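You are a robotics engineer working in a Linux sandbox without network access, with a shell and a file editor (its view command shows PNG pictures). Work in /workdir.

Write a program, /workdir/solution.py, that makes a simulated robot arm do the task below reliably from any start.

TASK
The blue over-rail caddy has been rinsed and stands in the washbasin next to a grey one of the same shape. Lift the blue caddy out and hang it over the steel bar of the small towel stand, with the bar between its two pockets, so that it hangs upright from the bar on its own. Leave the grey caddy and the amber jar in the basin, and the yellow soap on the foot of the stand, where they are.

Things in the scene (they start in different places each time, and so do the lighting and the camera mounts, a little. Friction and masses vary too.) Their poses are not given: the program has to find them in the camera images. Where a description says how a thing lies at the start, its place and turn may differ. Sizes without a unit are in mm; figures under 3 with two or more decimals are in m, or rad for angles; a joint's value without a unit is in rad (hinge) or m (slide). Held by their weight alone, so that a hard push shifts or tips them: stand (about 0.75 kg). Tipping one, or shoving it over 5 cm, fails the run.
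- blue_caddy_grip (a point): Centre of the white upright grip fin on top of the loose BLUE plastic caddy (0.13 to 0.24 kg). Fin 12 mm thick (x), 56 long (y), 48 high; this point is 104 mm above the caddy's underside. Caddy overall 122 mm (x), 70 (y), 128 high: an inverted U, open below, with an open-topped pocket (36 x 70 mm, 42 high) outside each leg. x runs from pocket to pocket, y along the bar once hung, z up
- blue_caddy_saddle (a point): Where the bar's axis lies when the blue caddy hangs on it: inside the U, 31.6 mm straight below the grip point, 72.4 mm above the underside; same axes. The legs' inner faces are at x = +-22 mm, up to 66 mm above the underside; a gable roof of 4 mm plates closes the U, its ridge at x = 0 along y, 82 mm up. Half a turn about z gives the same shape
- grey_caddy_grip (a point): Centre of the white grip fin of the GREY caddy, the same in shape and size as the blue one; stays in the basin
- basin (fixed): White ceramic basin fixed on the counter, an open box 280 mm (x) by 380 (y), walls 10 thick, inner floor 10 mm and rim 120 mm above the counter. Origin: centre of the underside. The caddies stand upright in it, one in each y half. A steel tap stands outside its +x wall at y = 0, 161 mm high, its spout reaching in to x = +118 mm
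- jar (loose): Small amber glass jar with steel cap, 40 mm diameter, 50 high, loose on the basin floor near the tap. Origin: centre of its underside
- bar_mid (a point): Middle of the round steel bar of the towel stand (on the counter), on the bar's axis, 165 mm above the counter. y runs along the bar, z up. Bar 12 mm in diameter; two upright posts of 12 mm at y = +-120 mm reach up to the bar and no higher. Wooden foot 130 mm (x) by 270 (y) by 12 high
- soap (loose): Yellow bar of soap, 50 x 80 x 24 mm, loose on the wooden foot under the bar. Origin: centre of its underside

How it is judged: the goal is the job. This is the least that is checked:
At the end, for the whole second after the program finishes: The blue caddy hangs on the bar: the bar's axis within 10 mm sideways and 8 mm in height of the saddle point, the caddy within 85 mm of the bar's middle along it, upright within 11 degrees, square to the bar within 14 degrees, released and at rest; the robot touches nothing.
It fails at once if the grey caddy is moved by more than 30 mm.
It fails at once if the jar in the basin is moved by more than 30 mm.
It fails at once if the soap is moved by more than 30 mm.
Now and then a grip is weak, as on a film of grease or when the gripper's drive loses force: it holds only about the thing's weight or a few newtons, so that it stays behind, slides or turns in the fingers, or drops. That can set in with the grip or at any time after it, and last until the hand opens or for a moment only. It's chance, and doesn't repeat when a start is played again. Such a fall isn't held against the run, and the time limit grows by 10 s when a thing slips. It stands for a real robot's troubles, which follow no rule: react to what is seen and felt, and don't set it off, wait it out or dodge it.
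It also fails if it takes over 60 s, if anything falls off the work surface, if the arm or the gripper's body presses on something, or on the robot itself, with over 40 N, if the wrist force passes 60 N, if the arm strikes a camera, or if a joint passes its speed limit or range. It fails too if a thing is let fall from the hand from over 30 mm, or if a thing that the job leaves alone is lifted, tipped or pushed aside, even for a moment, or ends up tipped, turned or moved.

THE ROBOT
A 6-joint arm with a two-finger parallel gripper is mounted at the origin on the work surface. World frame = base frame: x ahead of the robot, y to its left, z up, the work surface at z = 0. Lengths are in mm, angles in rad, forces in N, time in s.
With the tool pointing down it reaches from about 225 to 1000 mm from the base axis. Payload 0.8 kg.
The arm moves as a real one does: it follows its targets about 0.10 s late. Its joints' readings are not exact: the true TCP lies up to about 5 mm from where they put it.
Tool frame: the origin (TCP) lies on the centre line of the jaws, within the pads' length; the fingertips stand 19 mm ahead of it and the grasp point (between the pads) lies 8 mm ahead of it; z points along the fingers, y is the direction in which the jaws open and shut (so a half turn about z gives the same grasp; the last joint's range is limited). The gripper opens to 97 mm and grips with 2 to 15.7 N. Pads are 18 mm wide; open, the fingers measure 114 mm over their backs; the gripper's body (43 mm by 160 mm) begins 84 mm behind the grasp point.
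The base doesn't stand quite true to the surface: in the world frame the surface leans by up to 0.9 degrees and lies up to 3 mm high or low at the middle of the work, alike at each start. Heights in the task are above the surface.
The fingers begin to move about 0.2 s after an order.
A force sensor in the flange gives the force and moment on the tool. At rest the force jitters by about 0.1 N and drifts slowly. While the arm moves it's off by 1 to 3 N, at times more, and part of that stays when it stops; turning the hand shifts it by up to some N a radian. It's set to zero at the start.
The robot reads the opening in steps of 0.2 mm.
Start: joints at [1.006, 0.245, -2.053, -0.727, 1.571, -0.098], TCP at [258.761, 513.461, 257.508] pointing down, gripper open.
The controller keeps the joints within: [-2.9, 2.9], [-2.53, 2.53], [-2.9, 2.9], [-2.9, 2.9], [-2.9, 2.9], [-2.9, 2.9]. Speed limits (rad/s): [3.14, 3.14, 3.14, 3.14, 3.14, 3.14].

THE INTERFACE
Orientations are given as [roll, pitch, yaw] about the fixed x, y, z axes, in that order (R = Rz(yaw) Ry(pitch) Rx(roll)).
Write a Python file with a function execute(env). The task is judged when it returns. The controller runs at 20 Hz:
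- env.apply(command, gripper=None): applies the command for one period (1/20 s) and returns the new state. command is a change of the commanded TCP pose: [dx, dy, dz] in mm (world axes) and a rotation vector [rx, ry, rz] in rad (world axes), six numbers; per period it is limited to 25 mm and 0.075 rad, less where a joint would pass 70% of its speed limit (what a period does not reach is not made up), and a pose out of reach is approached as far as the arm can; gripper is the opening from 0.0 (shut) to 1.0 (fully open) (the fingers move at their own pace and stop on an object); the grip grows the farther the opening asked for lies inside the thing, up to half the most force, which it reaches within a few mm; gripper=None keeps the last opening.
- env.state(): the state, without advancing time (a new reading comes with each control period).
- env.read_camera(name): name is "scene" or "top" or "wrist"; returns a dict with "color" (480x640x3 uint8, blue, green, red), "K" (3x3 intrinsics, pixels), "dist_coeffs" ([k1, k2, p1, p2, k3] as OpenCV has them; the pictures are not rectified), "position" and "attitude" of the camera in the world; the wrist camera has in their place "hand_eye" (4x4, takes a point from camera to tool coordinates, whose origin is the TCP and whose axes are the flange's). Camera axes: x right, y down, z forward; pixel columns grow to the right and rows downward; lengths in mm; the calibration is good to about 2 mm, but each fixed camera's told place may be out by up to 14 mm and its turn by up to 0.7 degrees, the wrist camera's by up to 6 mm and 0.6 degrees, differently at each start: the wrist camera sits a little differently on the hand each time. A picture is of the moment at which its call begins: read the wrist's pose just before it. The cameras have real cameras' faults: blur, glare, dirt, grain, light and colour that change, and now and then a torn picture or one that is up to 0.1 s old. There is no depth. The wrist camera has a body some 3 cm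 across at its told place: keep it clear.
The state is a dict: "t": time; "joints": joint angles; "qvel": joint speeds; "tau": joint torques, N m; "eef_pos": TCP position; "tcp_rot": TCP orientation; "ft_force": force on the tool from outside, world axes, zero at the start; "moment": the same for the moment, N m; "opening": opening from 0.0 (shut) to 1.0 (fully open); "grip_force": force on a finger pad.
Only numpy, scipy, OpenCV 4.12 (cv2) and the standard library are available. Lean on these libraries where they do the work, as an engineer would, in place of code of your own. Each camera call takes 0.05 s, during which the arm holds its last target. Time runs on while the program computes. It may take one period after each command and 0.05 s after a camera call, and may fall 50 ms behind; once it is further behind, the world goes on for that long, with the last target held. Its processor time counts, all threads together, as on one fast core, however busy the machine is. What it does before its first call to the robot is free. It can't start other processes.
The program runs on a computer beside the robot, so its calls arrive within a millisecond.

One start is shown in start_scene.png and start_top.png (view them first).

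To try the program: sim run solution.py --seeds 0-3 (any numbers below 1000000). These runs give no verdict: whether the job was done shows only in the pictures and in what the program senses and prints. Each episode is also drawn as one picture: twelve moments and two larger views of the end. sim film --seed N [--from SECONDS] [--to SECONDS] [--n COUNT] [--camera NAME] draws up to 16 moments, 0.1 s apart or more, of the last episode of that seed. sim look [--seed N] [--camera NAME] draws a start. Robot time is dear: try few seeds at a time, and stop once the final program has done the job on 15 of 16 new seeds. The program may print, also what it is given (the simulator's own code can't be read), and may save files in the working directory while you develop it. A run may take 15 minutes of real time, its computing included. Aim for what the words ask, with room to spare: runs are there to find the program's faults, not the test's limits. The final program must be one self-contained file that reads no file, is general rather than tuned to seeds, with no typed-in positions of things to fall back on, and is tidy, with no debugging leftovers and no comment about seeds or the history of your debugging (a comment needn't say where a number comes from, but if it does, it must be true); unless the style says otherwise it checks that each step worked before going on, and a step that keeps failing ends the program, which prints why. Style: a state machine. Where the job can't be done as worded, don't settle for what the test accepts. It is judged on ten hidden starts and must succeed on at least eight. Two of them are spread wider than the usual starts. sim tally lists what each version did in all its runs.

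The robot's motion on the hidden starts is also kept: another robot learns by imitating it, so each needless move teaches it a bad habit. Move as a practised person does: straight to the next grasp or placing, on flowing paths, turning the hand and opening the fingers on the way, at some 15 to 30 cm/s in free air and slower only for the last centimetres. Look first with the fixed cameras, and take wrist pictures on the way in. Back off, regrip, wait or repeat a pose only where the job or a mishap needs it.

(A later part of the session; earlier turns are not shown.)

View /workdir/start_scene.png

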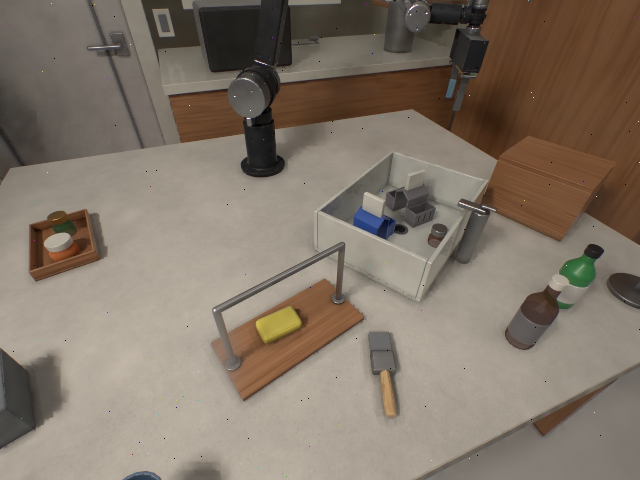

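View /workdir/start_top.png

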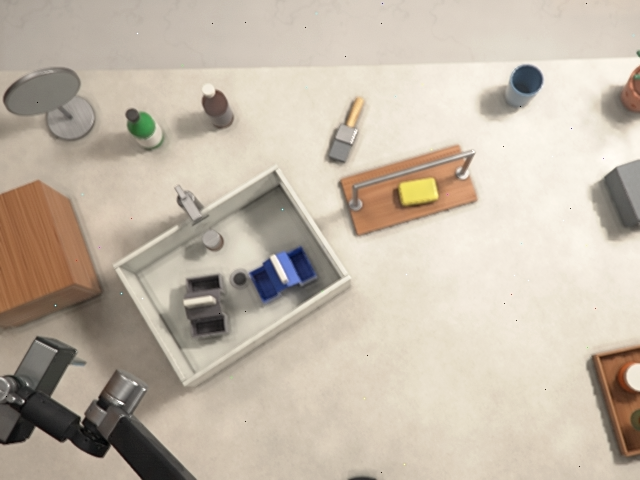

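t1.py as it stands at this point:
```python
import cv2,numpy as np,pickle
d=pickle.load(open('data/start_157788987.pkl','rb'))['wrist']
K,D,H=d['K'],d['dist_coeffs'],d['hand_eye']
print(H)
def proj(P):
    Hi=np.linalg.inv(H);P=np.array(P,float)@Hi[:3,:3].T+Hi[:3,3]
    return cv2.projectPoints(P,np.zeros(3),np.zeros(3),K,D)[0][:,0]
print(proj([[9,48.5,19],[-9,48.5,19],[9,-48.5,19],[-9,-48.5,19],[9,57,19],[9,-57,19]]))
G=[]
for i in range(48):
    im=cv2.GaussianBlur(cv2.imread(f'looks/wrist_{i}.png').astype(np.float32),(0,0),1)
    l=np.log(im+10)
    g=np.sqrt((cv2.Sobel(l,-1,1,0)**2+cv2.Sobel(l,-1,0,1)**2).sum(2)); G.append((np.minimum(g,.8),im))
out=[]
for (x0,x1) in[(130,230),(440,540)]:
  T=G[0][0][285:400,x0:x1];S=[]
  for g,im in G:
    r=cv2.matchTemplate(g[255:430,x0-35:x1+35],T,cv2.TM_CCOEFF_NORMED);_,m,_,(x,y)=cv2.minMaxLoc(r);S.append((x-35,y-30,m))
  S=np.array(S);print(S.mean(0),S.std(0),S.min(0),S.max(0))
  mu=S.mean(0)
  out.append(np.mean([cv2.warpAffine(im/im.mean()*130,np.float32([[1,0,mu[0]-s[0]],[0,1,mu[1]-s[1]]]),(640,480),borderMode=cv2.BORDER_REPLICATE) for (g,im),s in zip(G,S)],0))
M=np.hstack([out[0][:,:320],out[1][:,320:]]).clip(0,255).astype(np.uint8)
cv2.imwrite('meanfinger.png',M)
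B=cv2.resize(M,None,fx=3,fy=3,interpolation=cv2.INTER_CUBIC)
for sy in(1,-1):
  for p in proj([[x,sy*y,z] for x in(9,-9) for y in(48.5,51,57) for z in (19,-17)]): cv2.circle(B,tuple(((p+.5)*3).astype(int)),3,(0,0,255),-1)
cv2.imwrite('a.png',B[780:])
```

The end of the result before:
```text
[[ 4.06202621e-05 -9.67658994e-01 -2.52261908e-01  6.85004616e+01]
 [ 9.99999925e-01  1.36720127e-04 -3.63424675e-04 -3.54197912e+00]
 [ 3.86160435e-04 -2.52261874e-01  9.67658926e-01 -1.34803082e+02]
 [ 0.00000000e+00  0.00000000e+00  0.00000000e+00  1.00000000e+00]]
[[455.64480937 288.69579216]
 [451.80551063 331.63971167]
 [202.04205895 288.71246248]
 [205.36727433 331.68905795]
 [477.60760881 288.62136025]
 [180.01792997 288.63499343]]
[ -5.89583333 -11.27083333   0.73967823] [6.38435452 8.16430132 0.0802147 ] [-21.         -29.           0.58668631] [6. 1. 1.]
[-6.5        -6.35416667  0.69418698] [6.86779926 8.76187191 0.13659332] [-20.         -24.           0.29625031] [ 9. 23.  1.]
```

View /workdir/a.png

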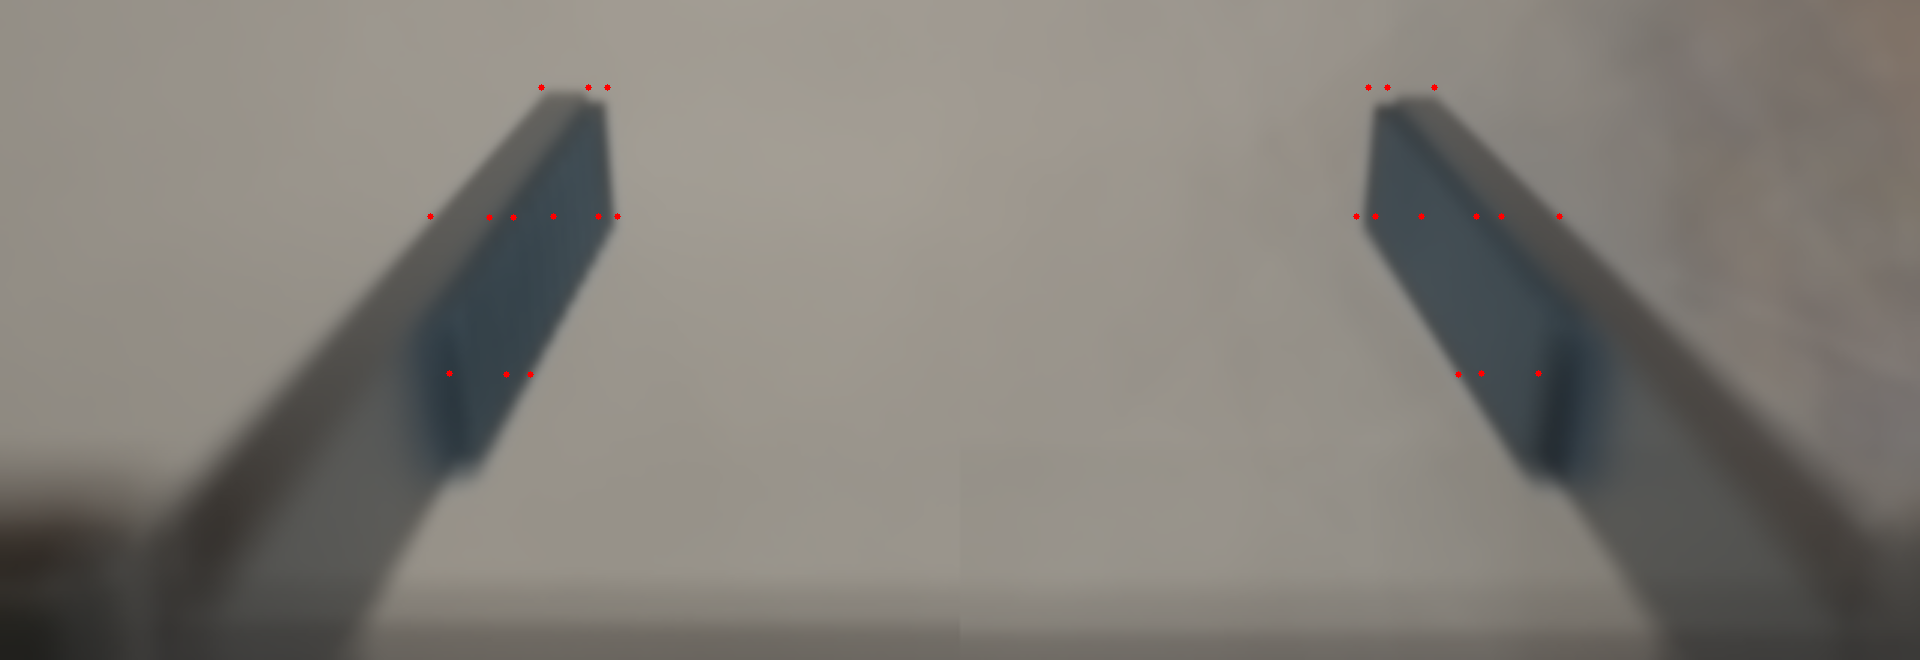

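```bash
cd /workdir; cat > vision.py <<'E'
import itertools
from collections import namedtuple

import cv2
import numpy as np
from scipy.spatial.transform import Rotation

cv2.setNumThreads(1)

# ---------------------------------------------------------------- geometry

UP = np.array([0.0, 0.0, 1.0])


def pose(position=(0, 0, 0), rotation=np.eye(3)):
    matrix = np.eye(4)
    matrix[:3, :3], matrix[:3, 3] = rotation, position
    return matrix


def turn(rotvec):
    return Rotation.from_rotvec(rotvec).as_matrix()


def turn_between(start, end):
    """Rotation vector, in the outer axes, that takes one pose's axes to another's."""
    return Rotation.from_matrix(end[:3, :3] @ start[:3, :3].T).as_rotvec()


def from_rpy(position, rpy):
    return pose(position, Rotation.from_euler("xyz", rpy).as_matrix())


def carry(matrix, points):
    return np.asarray(points, float) @ matrix[:3, :3].T + matrix[:3, 3]


def wrap(angle, period=2 * np.pi):
    return (angle + period / 2) % period - period / 2


norm, inv = np.linalg.norm, np.linalg.inv

# ------------------------------------------------------------------ models

CORNERS = np.array(list(itertools.product((-1.0, 1.0), repeat=3)))
EDGES = np.array([(a, b) for a, b in itertools.combinations(range(8), 2)
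                  if norm(CORNERS[a] - CORNERS[b]) == 2])
EDGE_MIDDLES = CORNERS[EDGES].mean(axis=1)

# tint: +1 for a bluish part, -1 for a yellowish or brown one, 0 for a neutral one
Box = namedtuple("Box", "pose half tint")


def box(xs, ys, zs, tint=0):
    spans = np.array([xs, ys, zs], float)
    return Box(pose(spans.mean(axis=1)), np.ptp(spans, axis=1) / 2, tint)


class Model:
    """A rigid thing made of boxes."""

    def __init__(self, boxes):
        self.poses = np.array([b.pose for b in boxes])
        self.halves = np.array([b.half for b in boxes])
        self.tints = np.array([b.tint for b in boxes])
        self.corners = np.array([carry(b.pose, CORNERS * b.half) for b in boxes])

    def in_box_axes(self, point):
        return np.einsum("bij,bi->bj", self.poses[:, :3, :3], point - self.poses[:, :3, 3])

    def outline(self, eye, spacing):
        """Points along each box's outline as seen from eye, and the outline's direction."""
        facing = EDGE_MIDDLES * self.in_box_axes(eye)[:, None] > self.halves[:, None]
        boxes, edges = np.nonzero(facing.sum(axis=2) == 1)
        starts = self.corners[boxes, EDGES[edges, 0]]
        spans = self.corners[boxes, EDGES[edges, 1]] - starts
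        lengths = norm(spans, axis=1)
        counts = np.round(lengths / spacing).astype(int)
        line = np.repeat(np.arange(len(counts)), counts)
        along = (np.arange(len(line)) - (counts.cumsum() - counts)[line] + 0.5) / counts[line]
        return starts[line] + along[:, None] * spans[line], (spans / lengths[:, None])[line]

    def cast(self, eye, points):
        """First box on each ray from eye (-1 for none) and its depth, 1 being the point's."""
        rays = (points - eye) @ self.poses[:, :3, :3] + 1e-9
        origin, half = self.in_box_axes(eye)[:, None], self.halves[:, None]
        low, high = (-half - origin) / rays, (half - origin) / rays
        enter, leave = np.minimum(low, high).max(axis=2), np.maximum(low, high).min(axis=2)
        depth = np.where((enter < leave) & (enter > 0), enter, np.inf)
        nearest = depth.min(axis=0)
        return np.where(np.isfinite(nearest), depth.argmin(axis=0), -1), nearest

    def seen_from(self, eye):
        return self


class StandModel(Model):
    """The round bar and posts are square rods, turned to show the eye their true width."""

    def __init__(self, eye=np.array([0.0, 0.0, 1000.0])):
        parts = [box((-65, 65), (-135, 135), (-165, -153), tint=-1),
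                 Box(pose(rotation=turn([0, np.arctan2(eye[0], eye[2]), 0])),
                     np.array([6, 124, 0.1]), 0)]
        for y in (-120, 120):
            bearing = np.arctan2(eye[1] - y, eye[0])
            parts.append(Box(pose((0, y, -75), turn(UP * bearing)), np.array([0.1, 6, 75]), 0))
        super().__init__(parts)

    def seen_from(self, eye):
        return StandModel(eye)


def caddy_model():
    """Origin at the grip point."""
    parts = [box((-6, 6), (-28, 28), (-24, 24))]
    slope = np.arctan2(16, 22)
    for side in (-1, 1):
        parts += [box((side * 22, side * 25), (-35, 35), (-104, -38), tint=1),
                  box((side * 25, side * 61), (-35, 35), (-104, -62), tint=1),
                  Box(pose((side * 11.5, 0, -30.3), turn([0, side * slope, 0])),
                      np.array([15, 35, 2]), 1)]
    return Model(parts)


def finger_boxes(gap):
    """Pads and fingers in the tool frame."""
    parts = []
    for side in (-1, 1):
        face, back, outside = side * (gap / 2 + np.array([0, 2.5, 8.5]))
        parts += [box((-9, 9), (face, back), (-28, 19)),
                  box((-9.5, 9.5), (back, outside), (-48, 19))]
    return parts


CADDY, STAND = caddy_model(), StandModel()

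# ------------------------------------------------------------------ vision

Fit = namedtuple("Fit", "pose share count")
Contour = namedtuple("Contour", "points pixels normals")


class View:
    """A picture and the pose of the camera that took it."""

    def __init__(self, shot, camera):
        self.K, self.distortion = shot["K"], shot["dist_coeffs"]
        self.camera = camera
        self.colour = cv2.medianBlur(shot["color"], 3).astype(np.float32)
        soft = cv2.GaussianBlur(self.colour, (5, 5), 1.0)
        floor = 0.08 * soft[::8, ::8].mean() + 2
        self.blueness = cv2.log((soft[..., 0] + floor) / (soft[..., 2] + floor))
        self.hidden = np.zeros(self.blueness.shape, np.uint8)

    def project(self, points):
        local = carry(inv(self.camera), points)
        x, y = (local[:, :2] / np.maximum(local[:, 2:], 1.0)).T
        k1, k2, p1, p2, k3 = self.distortion
        r2 = np.minimum(x * x + y * y, 2.0)
        radial = 1 + r2 * (k1 + r2 * (k2 + r2 * k3))
        u = x * radial + 2 * p1 * x * y + p2 * (r2 + 2 * x * x)
        v = y * radial + 2 * p2 * x * y + p1 * (r2 + 2 * y * y)
        return np.stack([u, v], axis=1) * np.diag(self.K)[:2] + self.K[:2, 2]

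    def on_level(self, pixel, height):
        flat = cv2.undistortPoints(np.reshape(pixel, (1, 1, 2)), self.K, self.distortion)
        ray, eye = self.camera[:3, :3] @ np.append(flat, 1), self.camera[:3, 3]
        return eye + ray * (height - eye[2]) / ray[2]

    def pixel_size(self, point):
        return norm(point - self.camera[:3, 3]) / self.K[0, 0]

    def hide(self, model, place):
        """Leave out what lies behind a known thing."""
        for corners in model.corners:
            hull = cv2.convexHull(self.project(carry(place, corners)).astype(np.int32))
            cv2.fillConvexPoly(self.hidden, hull, 1)
            cv2.polylines(self.hidden, [hull], True, 1, 12)

    @staticmethod
    def sample(image, pixels):
        return cv2.remap(image, pixels.astype(np.float32), None, cv2.INTER_LINEAR,
                         borderMode=cv2.BORDER_REPLICATE)

    def contour(self, model, place, tinted=True):
        """The visible borders between a model's tints, normals pointing to the bluer side.

        Where tinted is false, the border between the whole model and its background."""
        eye = carry(inv(place), self.camera[:3, 3])
        model = model.seen_from(eye)
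        size = self.pixel_size(place[:3, 3])
        points, along = model.outline(eye, np.clip(8 * size, 2, 7))
        across = np.cross(along, points - eye)
        across *= min(size, 1.0) / norm(across, axis=1, keepdims=True)
        hit, depth = model.cast(eye, np.vstack([points + across, points - across, points]))
        tint = np.append(model.tints, 0)[hit] if tinted else (hit >= 0).astype(int)
        tint = tint.reshape(3, -1)
        side = np.sign(tint[0] - tint[1])
        keep = (side != 0) & (depth.reshape(3, -1)[2] > 0.995)
        points, along, across = points[keep], along[keep], (across * side[:, None])[keep]
        pixels, ahead, beside = (self.project(carry(place, points + offset))
                                 for offset in (0, along, across))
        normals = (ahead - pixels)[:, ::-1] * (1, -1)
        normals *= np.sign(np.sum(normals * (beside - pixels), axis=1, keepdims=True))
        normals /= norm(normals, axis=1, keepdims=True) + 1e-9
        height, width = self.hidden.shape
        keep = np.all((pixels > 4) & (pixels < (width - 5, height - 5)), axis=1)
        keep[keep] = self.hidden[tuple(pixels[keep].astype(int).T[::-1])] == 0
        return Contour(carry(place, points[keep]), pixels[keep], normals[keep])

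    def contrast(self, pixels, normals, tinted):
        """How well the picture shows the expected border at each pixel, from 0 to 1."""
        near, far = pixels + 3 * normals, pixels - 3 * normals
        if tinted:
            step = self.sample(self.blueness, near) - self.sample(self.blueness, far)
            return np.clip(step / 0.45, 0, 1)
        ratio = (self.sample(self.colour, near) + 10) / (self.sample(self.colour, far) + 10)
        return np.clip(norm(np.log(ratio), axis=2) / 0.35, 0, 1)

    def best_shift(self, contour, reach, tinted=True):
        """The shift in the picture that lays a contour best on the borders, and its score."""
        some = slice(None, None, len(contour.pixels) // 70 + 1)
        steps = np.arange(-reach, reach + 1, 3 if reach < 50 else 4)
        shifts = np.stack(np.meshgrid(steps, steps), axis=-1).reshape(-1, 2)
        scores = self.contrast(contour.pixels[some] + shifts[:, None],
                               contour.normals[some], tinted).mean(axis=1)
        return shifts[scores.argmax()], scores.max()

    def slide(self, model, place, reach_mm):
        """Move a model horizontally to where it matches best; returns its pose and score."""
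        contour = self.contour(model, place)
        if len(contour.pixels) < MIN_POINTS:
            return place, 0.0
        middle = contour.points.mean(axis=0)
        shift, score = self.best_shift(contour, int(min(reach_mm / self.pixel_size(middle), 72)))
        moved = self.on_level(self.project([middle])[0] + shift, middle[2]) - middle
        return pose(moved) @ place, score

    def edge_offsets(self, contour, reach, tinted):
        """Distance along each normal to the likeliest border, and whether there is one."""
        steps = np.arange(-reach - 2, reach + 3)
        normals = contour.normals[:, None]
        line = contour.pixels[:, None] + steps[:, None] * normals
        tangents = 1.5 * normals[..., ::-1] * (1, -1)
        profile = sum(self.sample(self.colour, line + k * tangents) for k in (-1, 0, 1))
        strength = norm(profile[:, 2:] - profile[:, :-2], axis=2)
        gate = self.contrast(line[:, 1:-1], normals, tinted)
        score = strength * gate ** 2 * np.exp(-0.5 * (steps[1:-1] / (reach + 1)) ** 2)
        rows, best = np.arange(len(score)), score[:, 1:-1].argmax(axis=1) + 1
        before, peak, after = (strength[rows, best + k] for k in (-1, 0, 1))
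        fraction = np.clip(0.5 * (after - before) / np.maximum(2 * peak - before - after, 1e-3), -1, 1)
        return steps[1:-1][best] + fraction, gate[rows, best] > 0.35

    def refine(self, model, place, prior, spread, tinted=True, reaches=(10, 7, 4, 3)):
        """Fit a model's pose to the borders; spread is how far it may be from the prior."""
        to_camera = self.camera[:3, :3]
        for reach in reaches:
            contour = self.contour(model, place, tinted)
            if len(contour.pixels) < MIN_POINTS:
                return Fit(place, 0.0, 0)
            offsets, found = self.edge_offsets(contour, reach, tinted)
            local = carry(inv(self.camera), contour.points)
            towards = -np.sum(contour.normals * local[:, :2], axis=1) / local[:, 2]
            gradient = (np.column_stack([contour.normals, towards])
                        * self.K[0, 0] / local[:, 2:]) @ to_camera.T
            jacobian = np.hstack([gradient, np.cross(contour.points - place[:3, 3], gradient)])
            back = np.append(prior[:3, 3] - place[:3, 3], turn_between(place, prior))
            stiffness = np.diag(np.asarray(spread, float) ** -2)
            step = np.zeros(6)
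            for scale in (reach, reach / 2, reach / 3):
                weights = found / (1 + ((offsets - jacobian @ step) / scale) ** 2) ** 2
                weighted = jacobian.T * weights / EDGE_NOISE ** 2
                step = np.linalg.solve(weighted @ jacobian + stiffness,
                                       weighted @ offsets + stiffness @ back)
            place = pose(place[:3, 3] + step[:3], turn(step[3:]) @ place[:3, :3])
        agree = found & (np.abs(offsets - jacobian @ step) < 1.8)
        return Fit(place, agree.mean(), int(agree.sum()))

    def patches(self, tint, size, height, count):
        """Poses of the likeliest level rectangles of a tint and a size, y along the second side."""
        cell, rim = 5.0, 15.0
        xs, ys = np.arange(0, 1000, cell), np.arange(-800, 800, cell)
        grid = np.stack(np.meshgrid(xs, ys, [height]), axis=-1)[:, :, 0]
        pixels = self.project(grid.reshape(-1, 3)).reshape(len(ys), len(xs), 2)
        plan = tint * (self.sample(self.blueness, pixels) - np.median(self.blueness[::4, ::4]))
        seen = np.all((pixels > 0) & (pixels < self.hidden.shape[::-1]), axis=2)
        plan = (np.clip(plan, -0.2, 0.7) * seen).astype(np.float32)
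        span = np.arange(-(n := int((norm(size) / 2 + rim) / cell)), n + 1) * cell
        local = np.stack(np.meshgrid(span, span), axis=-1)
        yaws, scores = np.arange(0, np.pi, np.pi / 18), []
        for yaw in yaws:
            beyond = (np.abs(local @ turn(UP * yaw)[:2, :2]) - np.divide(size, 2)).max(axis=2)
            inside, around = beyond < 0, (beyond >= 0) & (beyond < rim)
            scores.append(cv2.filter2D(plan, -1, inside / inside.sum() - around / around.sum()))
        best, found = np.max(scores, axis=0), []
        for _ in range(count):
            row, column = np.unravel_index(best.argmax(), best.shape)
            yaw = yaws[np.argmax([score[row, column] for score in scores])]
            found.append(pose(grid[row, column], turn(UP * yaw)))
            cv2.circle(best, (int(column), int(row)), int(max(size) / 2 / cell), -1.0, -1)
        return found


MIN_POINTS = 20
EDGE_NOISE = 4.0
FIXED = (50, 50, 0.1, 0.001, 0.001, 0.5)


def find_stand(view):
    fits = []
    for patch in view.patches(-1, (130, 270), 12, 3):
        guess = pose((0, 0, 153)) @ patch
        fits.append(view.refine(STAND, guess, guess, FIXED, reaches=(8, 6, 4, 3)))
    return sorted(fits, key=lambda f: -f.count)


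def find_caddy(view):
    fits = []
    for patch in view.patches(1, (122, 70), 55, 3):
        tries = [view.slide(CADDY, patch @ pose((0, 0, 59), turn(UP * yaw)), 24)
                 for yaw in np.arange(0, np.pi, np.pi / 12)]
        for guess, _ in sorted(tries, key=lambda t: -t[1])[:2]:
            fits.append(view.refine(CADDY, guess, guess, FIXED, reaches=(4, 3, 3)))
    return sorted(fits, key=lambda f: -f.share)


def calibrate_mount(shot, gap):
    told = shot["hand_eye"]
    view = View(shot, np.eye(4))
    hand = Model([b._replace(pose=inv(told) @ b.pose) for b in finger_boxes(gap)])
    contour = view.contour(hand, np.eye(4), tinted=False)
    shift, _ = view.best_shift(contour, 27, tinted=False)
    guess = pose(np.append(shift * contour.points[:, 2].mean() / view.K[0, 0], 0))
    fit = view.refine(hand, guess, np.eye(4), (3, 3, 3, 0.005, 0.005, 0.005), False, (8, 6, 4, 3))
    return fit._replace(pose=told @ inv(fit.pose)), view, hand, fit.pose
E
cat > dbg.py <<'E'
import cv2,numpy as np
def draw(view,items,scale=1,gain=True):
    im=view.colour.copy()
    if gain: im*=130/im.mean()
    im=cv2.resize(im.clip(0,255).astype(np.uint8),None,fx=scale,fy=scale,interpolation=cv2.INTER_CUBIC)
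    for model,place,tinted,col in items:
        for p in view.contour(model,place,tinted).pixels:
            cv2.circle(im,tuple(np.round((p+.5)*scale-.5).astype(int).tolist()),1,col,-1)
    return im
def grid(ims,n):
    ims=list(ims)
    while len(ims)%n: ims.append(np.zeros_like(ims[0]))
    return np.vstack([np.hstack(ims[i:i+n]) for i in range(0,len(ims),n)])
E
cat > t2.py <<'E'
from vision import *
from dbg import *
import pickle,time
np.set_printoptions(precision=2,suppress=True,linewidth=200)
d=pickle.load(open('data/start_157788987.pkl','rb'))
ims=[];ws=[];M=[]
for i in range(48):
    s=dict(d['top'],color=cv2.imread(f'looks/top_{i}.png'))
    t=time.process_time()
    v=View(s,from_rpy(s['position'],s['attitude']))
    a=find_stand(v);t1=time.process_time();b=find_caddy(v);t2=time.process_time()
    w=dict(d['wrist'],color=cv2.imread(f'looks/wrist_{i}.png'))
    f,wv,hand,pl=calibrate_mount(w,97);t3=time.process_time()
    other=[x for x in b if norm(x.pose[:3,3]-b[0].pose[:3,3])>50]
    m=np.append(f.pose[:3,3]-w['hand_eye'][:3,3],np.degrees(turn_between(w['hand_eye'],f.pose)));M.append(m)
    print(i,[(round(float(x.share),2),x.count) for x in a[:2]],[(round(float(x.share),2),x.count) for x in b[:1]+other[:1]],'%.2f'%f.share,f.count,m,np.array([t1-t,t2-t1,t3-t2]))
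    ims.append(draw(v,[(STAND,a[0].pose,True,(0,255,0)),(CADDY,b[0].pose,True,(0,0,255))])[130:400,90:570])
    ws.append(draw(wv,[(hand,pl,False,(0,0,255))])[260:,80:560])
print(np.mean(M,0),np.std(M,0))
cv2.imwrite('a.png',grid(ims[:24],4));cv2.imwrite('b.png',grid(ws[:24],4))
E
python3 t2.py
```

```text
Traceback (most recent call last):
  File "/workdir/t2.py", line 13, in <module>
    f,wv,hand,pl=calibrate_mount(w,97);t3=time.process_time()
                 ~~~~~~~~~~~~~~~^^^^^^
  File "/workdir/vision.py", line 333, in calibrate_mount
    shift, _ = view.best_shift(contour, 27, tinted=False)
               ~~~~~~~~~~~~~~~^^^^^^^^^^^^^^^^^^^^^^^^^^^
  File "/workdir/vision.py", line 226, in best_shift
    scores = self.contrast(contour.pixels[some] + shifts[:, None],
             ~~~~~~~~~~~~~^^^^^^^^^^^^^^^^^^^^^^^^^^^^^^^^^^^^^^^^
  File "/workdir/vision.py", line 218, in contrast
    ratio = (self.sample(self.colour, near) + 10) / (self.sample(self.colour, far) + 10)
             ~~~~~~~~~~~^^^^^^^^^^^^^^^^^^^
  File "/workdir/vision.py", line 183, in sample
    return cv2.remap(image, pixels.astype(np.float32), None, cv2.INTER_LINEAR,
           ~~~~~~~~~^^^^^^^^^^^^^^^^^^^^^^^^^^^^^^^^^^^^^^^^^^^^^^^^^^^^^^^^^^
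cv2.error: OpenCV(4.12.0) /io/opencv/modules/imgproc/src/imgwarp.cpp:1703: error: (-215:Assertion failed) !_map1.empty() in function 'remap'
```

```bash
cd /workdir; sed -i 's/size = self.pixel_size(place\[:3, 3\])/size = self.pixel_size(carry(place, model.corners.mean(axis=(0, 1))))/' vision.py; python3 t2.py
```

View /workdir/a.png

View /workdir/b.png

```text
0 [(0.66, 162), (0.31, 55)] [(0.77, 93), (0.18, 21)] 0.69 94 [ 2.88 -2.62  2.7  -0.01  0.09  0.07] [0.26 0.23 0.02]
1 [(0.74, 177), (0.44, 44)] [(0.69, 78), (0.23, 26)] 0.71 100 [ 2.    2.99  2.33 -0.12  0.09 -0.01] [0.18 0.22 0.02]
2 [(0.72, 168), (0.35, 67)] [(0.77, 86), (0.23, 25)] 0.71 98 [ 4.02 -1.18  0.92  0.09  0.1  -0.03] [0.17 0.22 0.02]
3 [(0.75, 180), (0.5, 44)] [(0.72, 81), (0.26, 28)] 0.64 92 [-0.6  -0.91  3.41 -0.02  0.05  0.04] [0.16 0.22 0.01]
4 [(0.73, 177), (0.39, 56)] [(0.72, 81), (0.32, 37)] 0.66 94 [-1.44 -0.92 -0.95  0.   -0.03  0.02] [0.16 0.22 0.01]
5 [(0.72, 175), (0.09, 14)] [(0.77, 96), (0.36, 47)] 0.67 97 [-4.23 -1.88 -0.68  0.05 -0.06  0.01] [0.17 0.22 0.02]
6 [(0.74, 175), (0.32, 58)] [(0.72, 80), (0.26, 28)] 0.63 91 [ 0.01 -2.5   4.44  0.06  0.06  0.02] [0.17 0.22 0.01]
7 [(0.66, 154), (0.36, 50)] [(0.78, 85), (0.29, 32)] 0.61 88 [-0.2   0.75  2.41 -0.04  0.06  0.01] [0.17 0.22 0.02]
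8 [(0.72, 171), (0.5, 69)] [(0.81, 108), (0.47, 63)] 0.69 100 [ 1.22  1.54  2.58  0.03  0.08 -0.07] [0.18 0.23 0.02]
9 [(0.76, 169), (0.39, 40)] [(0.69, 70), (0.23, 31)] 0.76 109 [-0.11 -2.83  3.03  0.06  0.05  0.04] [0.18 0.22 0.02]
10 [(0.59, 146), (0.41, 54)] [(0.77, 83), (0.22, 24)] 0.68 97 [ 3.03  2.64  0.42 -0.08  0.07 -0.04] [0.18 0.22 0.02]
11 [(0.79, 179), (0.38, 36)] [(0.71, 95), (0.37, 50)] 0.67 91 [ 4.2  -2.01  0.42  0.09  0.1  -0.  ] [0.18 0.22 0.02]
12 [(0.67, 164), (0.29, 54)] [(0.79, 87), (0.22, 23)] 0.72 103 [-1.96 -0.17  4.61  0.    0.04  0.01] [0.17 0.22 0.01]
13 [(0.56, 140), (0.42, 42)] [(0.73, 81), (0.25, 27)] 0.70 101 [ 0.08 -3.24  3.52  0.1   0.06  0.03] [0.16 0.22 0.02]
14 [(0.67, 155), (0.37, 48)] [(0.79, 84), (0.25, 27)] 0.77 106 [ 2.35 -1.93  2.36 -0.01  0.08  0.06] [0.18 0.22 0.02]
15 [(0.7, 167), (0.26, 29)] [(0.91, 104), (0.32, 43)] 0.56 81 [-1.08  4.37  3.86 -0.08  0.04 -0.09] [0.18 0.22 0.02]
16 [(0.65, 149), (0.36, 37)] [(0.85, 93), (0.25, 26)] 0.68 93 [ 2.71  0.41  4.13  0.01  0.12 -0.02] [0.18 0.22 0.02]
17 [(0.56, 136), (0.34, 47)] [(0.61, 74), (0.26, 32)] 0.64 92 [-3.39  0.68  3.97 -0.02  0.01  0.01] [0.17 0.22 0.02]
18 [(0.63, 142), (0.36, 56)] [(0.93, 105), (0.27, 29)] 0.78 106 [ 3.16 -1.27  4.79  0.04  0.13  0.02] [0.17 0.22 0.01]
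19 [(0.67, 151), (0.3, 36)] [(0.79, 88), (0.31, 32)] 0.73 104 [ 1.34  2.41  1.62 -0.02  0.06 -0.06] [0.17 0.21 0.02]
20 [(0.67, 150), (0.38, 54)] [(0.73, 83), (0.25, 28)] 0.68 98 [-0.45 -0.89  3.8  -0.01  0.05  0.04] [0.18 0.22 0.01]
21 [(0.57, 128), (0.46, 43)] [(0.76, 86), (0.34, 41)] 0.69 100 [-1.97 -0.74  3.07  0.05  0.02 -0.01] [0.18 0.23 0.02]
22 [(0.56, 128), (0.26, 27)] [(0.7, 76), (0.28, 31)] 0.76 108 [ 1.85 -1.47  0.51  0.02  0.05  0.04] [0.18 0.21 0.02]
23 [(0.7, 162), (0.4, 50)] [(0.74, 82), (0.21, 23)] 0.51 72 [ 1.14 -0.91  3.33  0.01  0.07  0.03] [0.17 0.22 0.02]
24 [(0.64, 152), (0.52, 43)] [(0.89, 101), (0.34, 39)] 0.79 114 [-4.44  3.45  0.28 -0.13 -0.07  0.01] [0.18 0.23 0.02]
25 [(0.6, 150), (0.41, 48)] [(0.9, 93), (0.26, 29)] 0.79 111 [ 2.36  2.67  2.24 -0.13  0.08  0.02] [0.18 0.23 0.02]
26 [(0.67, 159), (0.42, 57)] [(0.73, 80), (0.33, 37)] 0.77 103 [ 4.19  0.64  2.68 -0.03  0.14 -0.  ] [0.17 0.22 0.02]
27 [(0.61, 146), (0.49, 48)] [(0.79, 100), (0.33, 41)] 0.72 102 [-0.37 -3.8   0.7   0.08  0.02  0.06] [0.17 0.23 0.02]
28 [(0.61, 151), (0.22, 27)] [(0.87, 96), (0.3, 31)] 0.78 112 [-2.55  1.89  0.21 -0.04 -0.03 -0.04] [0.18 0.21 0.01]
29 [(0.57, 129), (0.27, 59)] [(0.96, 107), (0.31, 35)] 0.65 88 [ 2.83 -1.51  3.61 -0.02  0.11  0.05] [0.17 0.22 0.02]
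30 [(0.65, 155), (0.29, 55)] [(0.82, 97), (0.33, 41)] 0.81 115 [ 3.14 -0.87 -0.02 -0.03  0.05  0.04] [0.17 0.22 0.02]
31 [(0.81, 190), (0.42, 47)] [(0.73, 91), (0.29, 37)] 0.70 101 [-3.02 -4.28  2.66  0.17 -0.01  0.01] [0.17 0.22 0.02]
32 [(0.7, 160), (0.45, 48)] [(0.85, 95), (0.31, 35)] 0.70 101 [-0.65  0.25  3.83 -0.    0.05 -0.02] [0.17 0.22 0.02]
33 [(0.59, 136), (0.25, 54)] [(0.62, 70), (0.23, 31)] 0.73 105 [-5.19 -0.57  1.1   0.04 -0.06 -0.01] [0.17 0.22 0.02]
34 [(0.69, 168), (0.37, 35)] [(0.68, 78), (0.3, 34)] 0.70 97 [ 3.24  1.66  2.22 -0.    0.1  -0.04] [0.19 0.22 0.02]
35 [(0.76, 170), (0.54, 46)] [(0.92, 105), (0.23, 31)] 0.72 102 [ 3.2  -2.02 -0.1   0.01  0.07  0.03] [0.17 0.22 0.02]
36 [(0.64, 159), (0.42, 57)] [(0.72, 79), (0.25, 25)] 0.80 113 [-0.59 -2.83  0.63  0.05 -0.01  0.05] [0.17 0.22 0.02]
37 [(0.71, 168), (0.23, 50)] [(0.63, 71), (0.21, 21)] 0.76 108 [ 1.45  0.94 -0.42 -0.04  0.03 -0.  ] [0.17 0.21 0.02]
38 [(0.7, 170), (0.25, 55)] [(0.72, 82), (0.23, 26)] 0.75 103 [ 2.51 -1.42  3.03  0.06  0.1   0.01] [0.17 0.22 0.01]
39 [(0.65, 152), (0.41, 47)] [(0.6, 67), (0.2, 22)] 0.74 107 [-2.28 -3.04  2.23  0.03  0.    0.09] [0.17 0.22 0.02]
40 [(0.71, 172), (0.32, 48)] [(0.84, 113), (0.29, 39)] 0.65 93 [ 0.62  2.91 -1.56 -0.1   0.01 -0.02] [0.16 0.22 0.01]
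41 [(0.64, 157), (0.29, 55)] [(0.94, 117), (0.39, 50)] 0.54 78 [-3.28 -0.47  3.93  0.01 -0.01  0.01] [0.17 0.22 0.01]
42 [(0.67, 166), (0.33, 56)] [(0.81, 100), (0.33, 40)] 0.76 109 [ 0.47  1.56  2.04 -0.08  0.05  0.01] [0.16 0.22 0.02]
43 [(0.71, 166), (0.49, 49)] [(0.77, 88), (0.27, 31)] 0.76 109 [-4.07 -0.36  2.63  0.05 -0.02 -0.03] [0.18 0.22 0.02]
44 [(0.65, 158), (0.16, 19)] [(0.77, 87), (0.24, 27)] 0.61 87 [ 0.3   2.93  4.63 -0.04  0.08 -0.05] [0.17 0.22 0.02]
45 [(0.56, 137), (0.52, 46)] [(0.74, 84), (0.22, 24)] 0.69 98 [ 2.71 -0.16  0.32  0.05  0.08 -0.03] [0.14 0.21 0.01]
46 [(0.68, 170), (0.46, 48)] [(0.77, 93), (0.33, 39)] 0.80 115 [-3.56 -0.47  2.43 -0.06 -0.03  0.07] [0.14 0.21 0.01]
47 [(0.55, 134), (0.28, 29)] [(0.75, 86), (0.36, 41)] 0.73 104 [-2.29  0.26 -0.89  0.   -0.03 -0.01] [0.16 0.22 0.02]
[ 0.19 -0.26  2.06  0.    0.04  0.01] [2.57 2.04 1.69 0.06 0.05 0.04]
```

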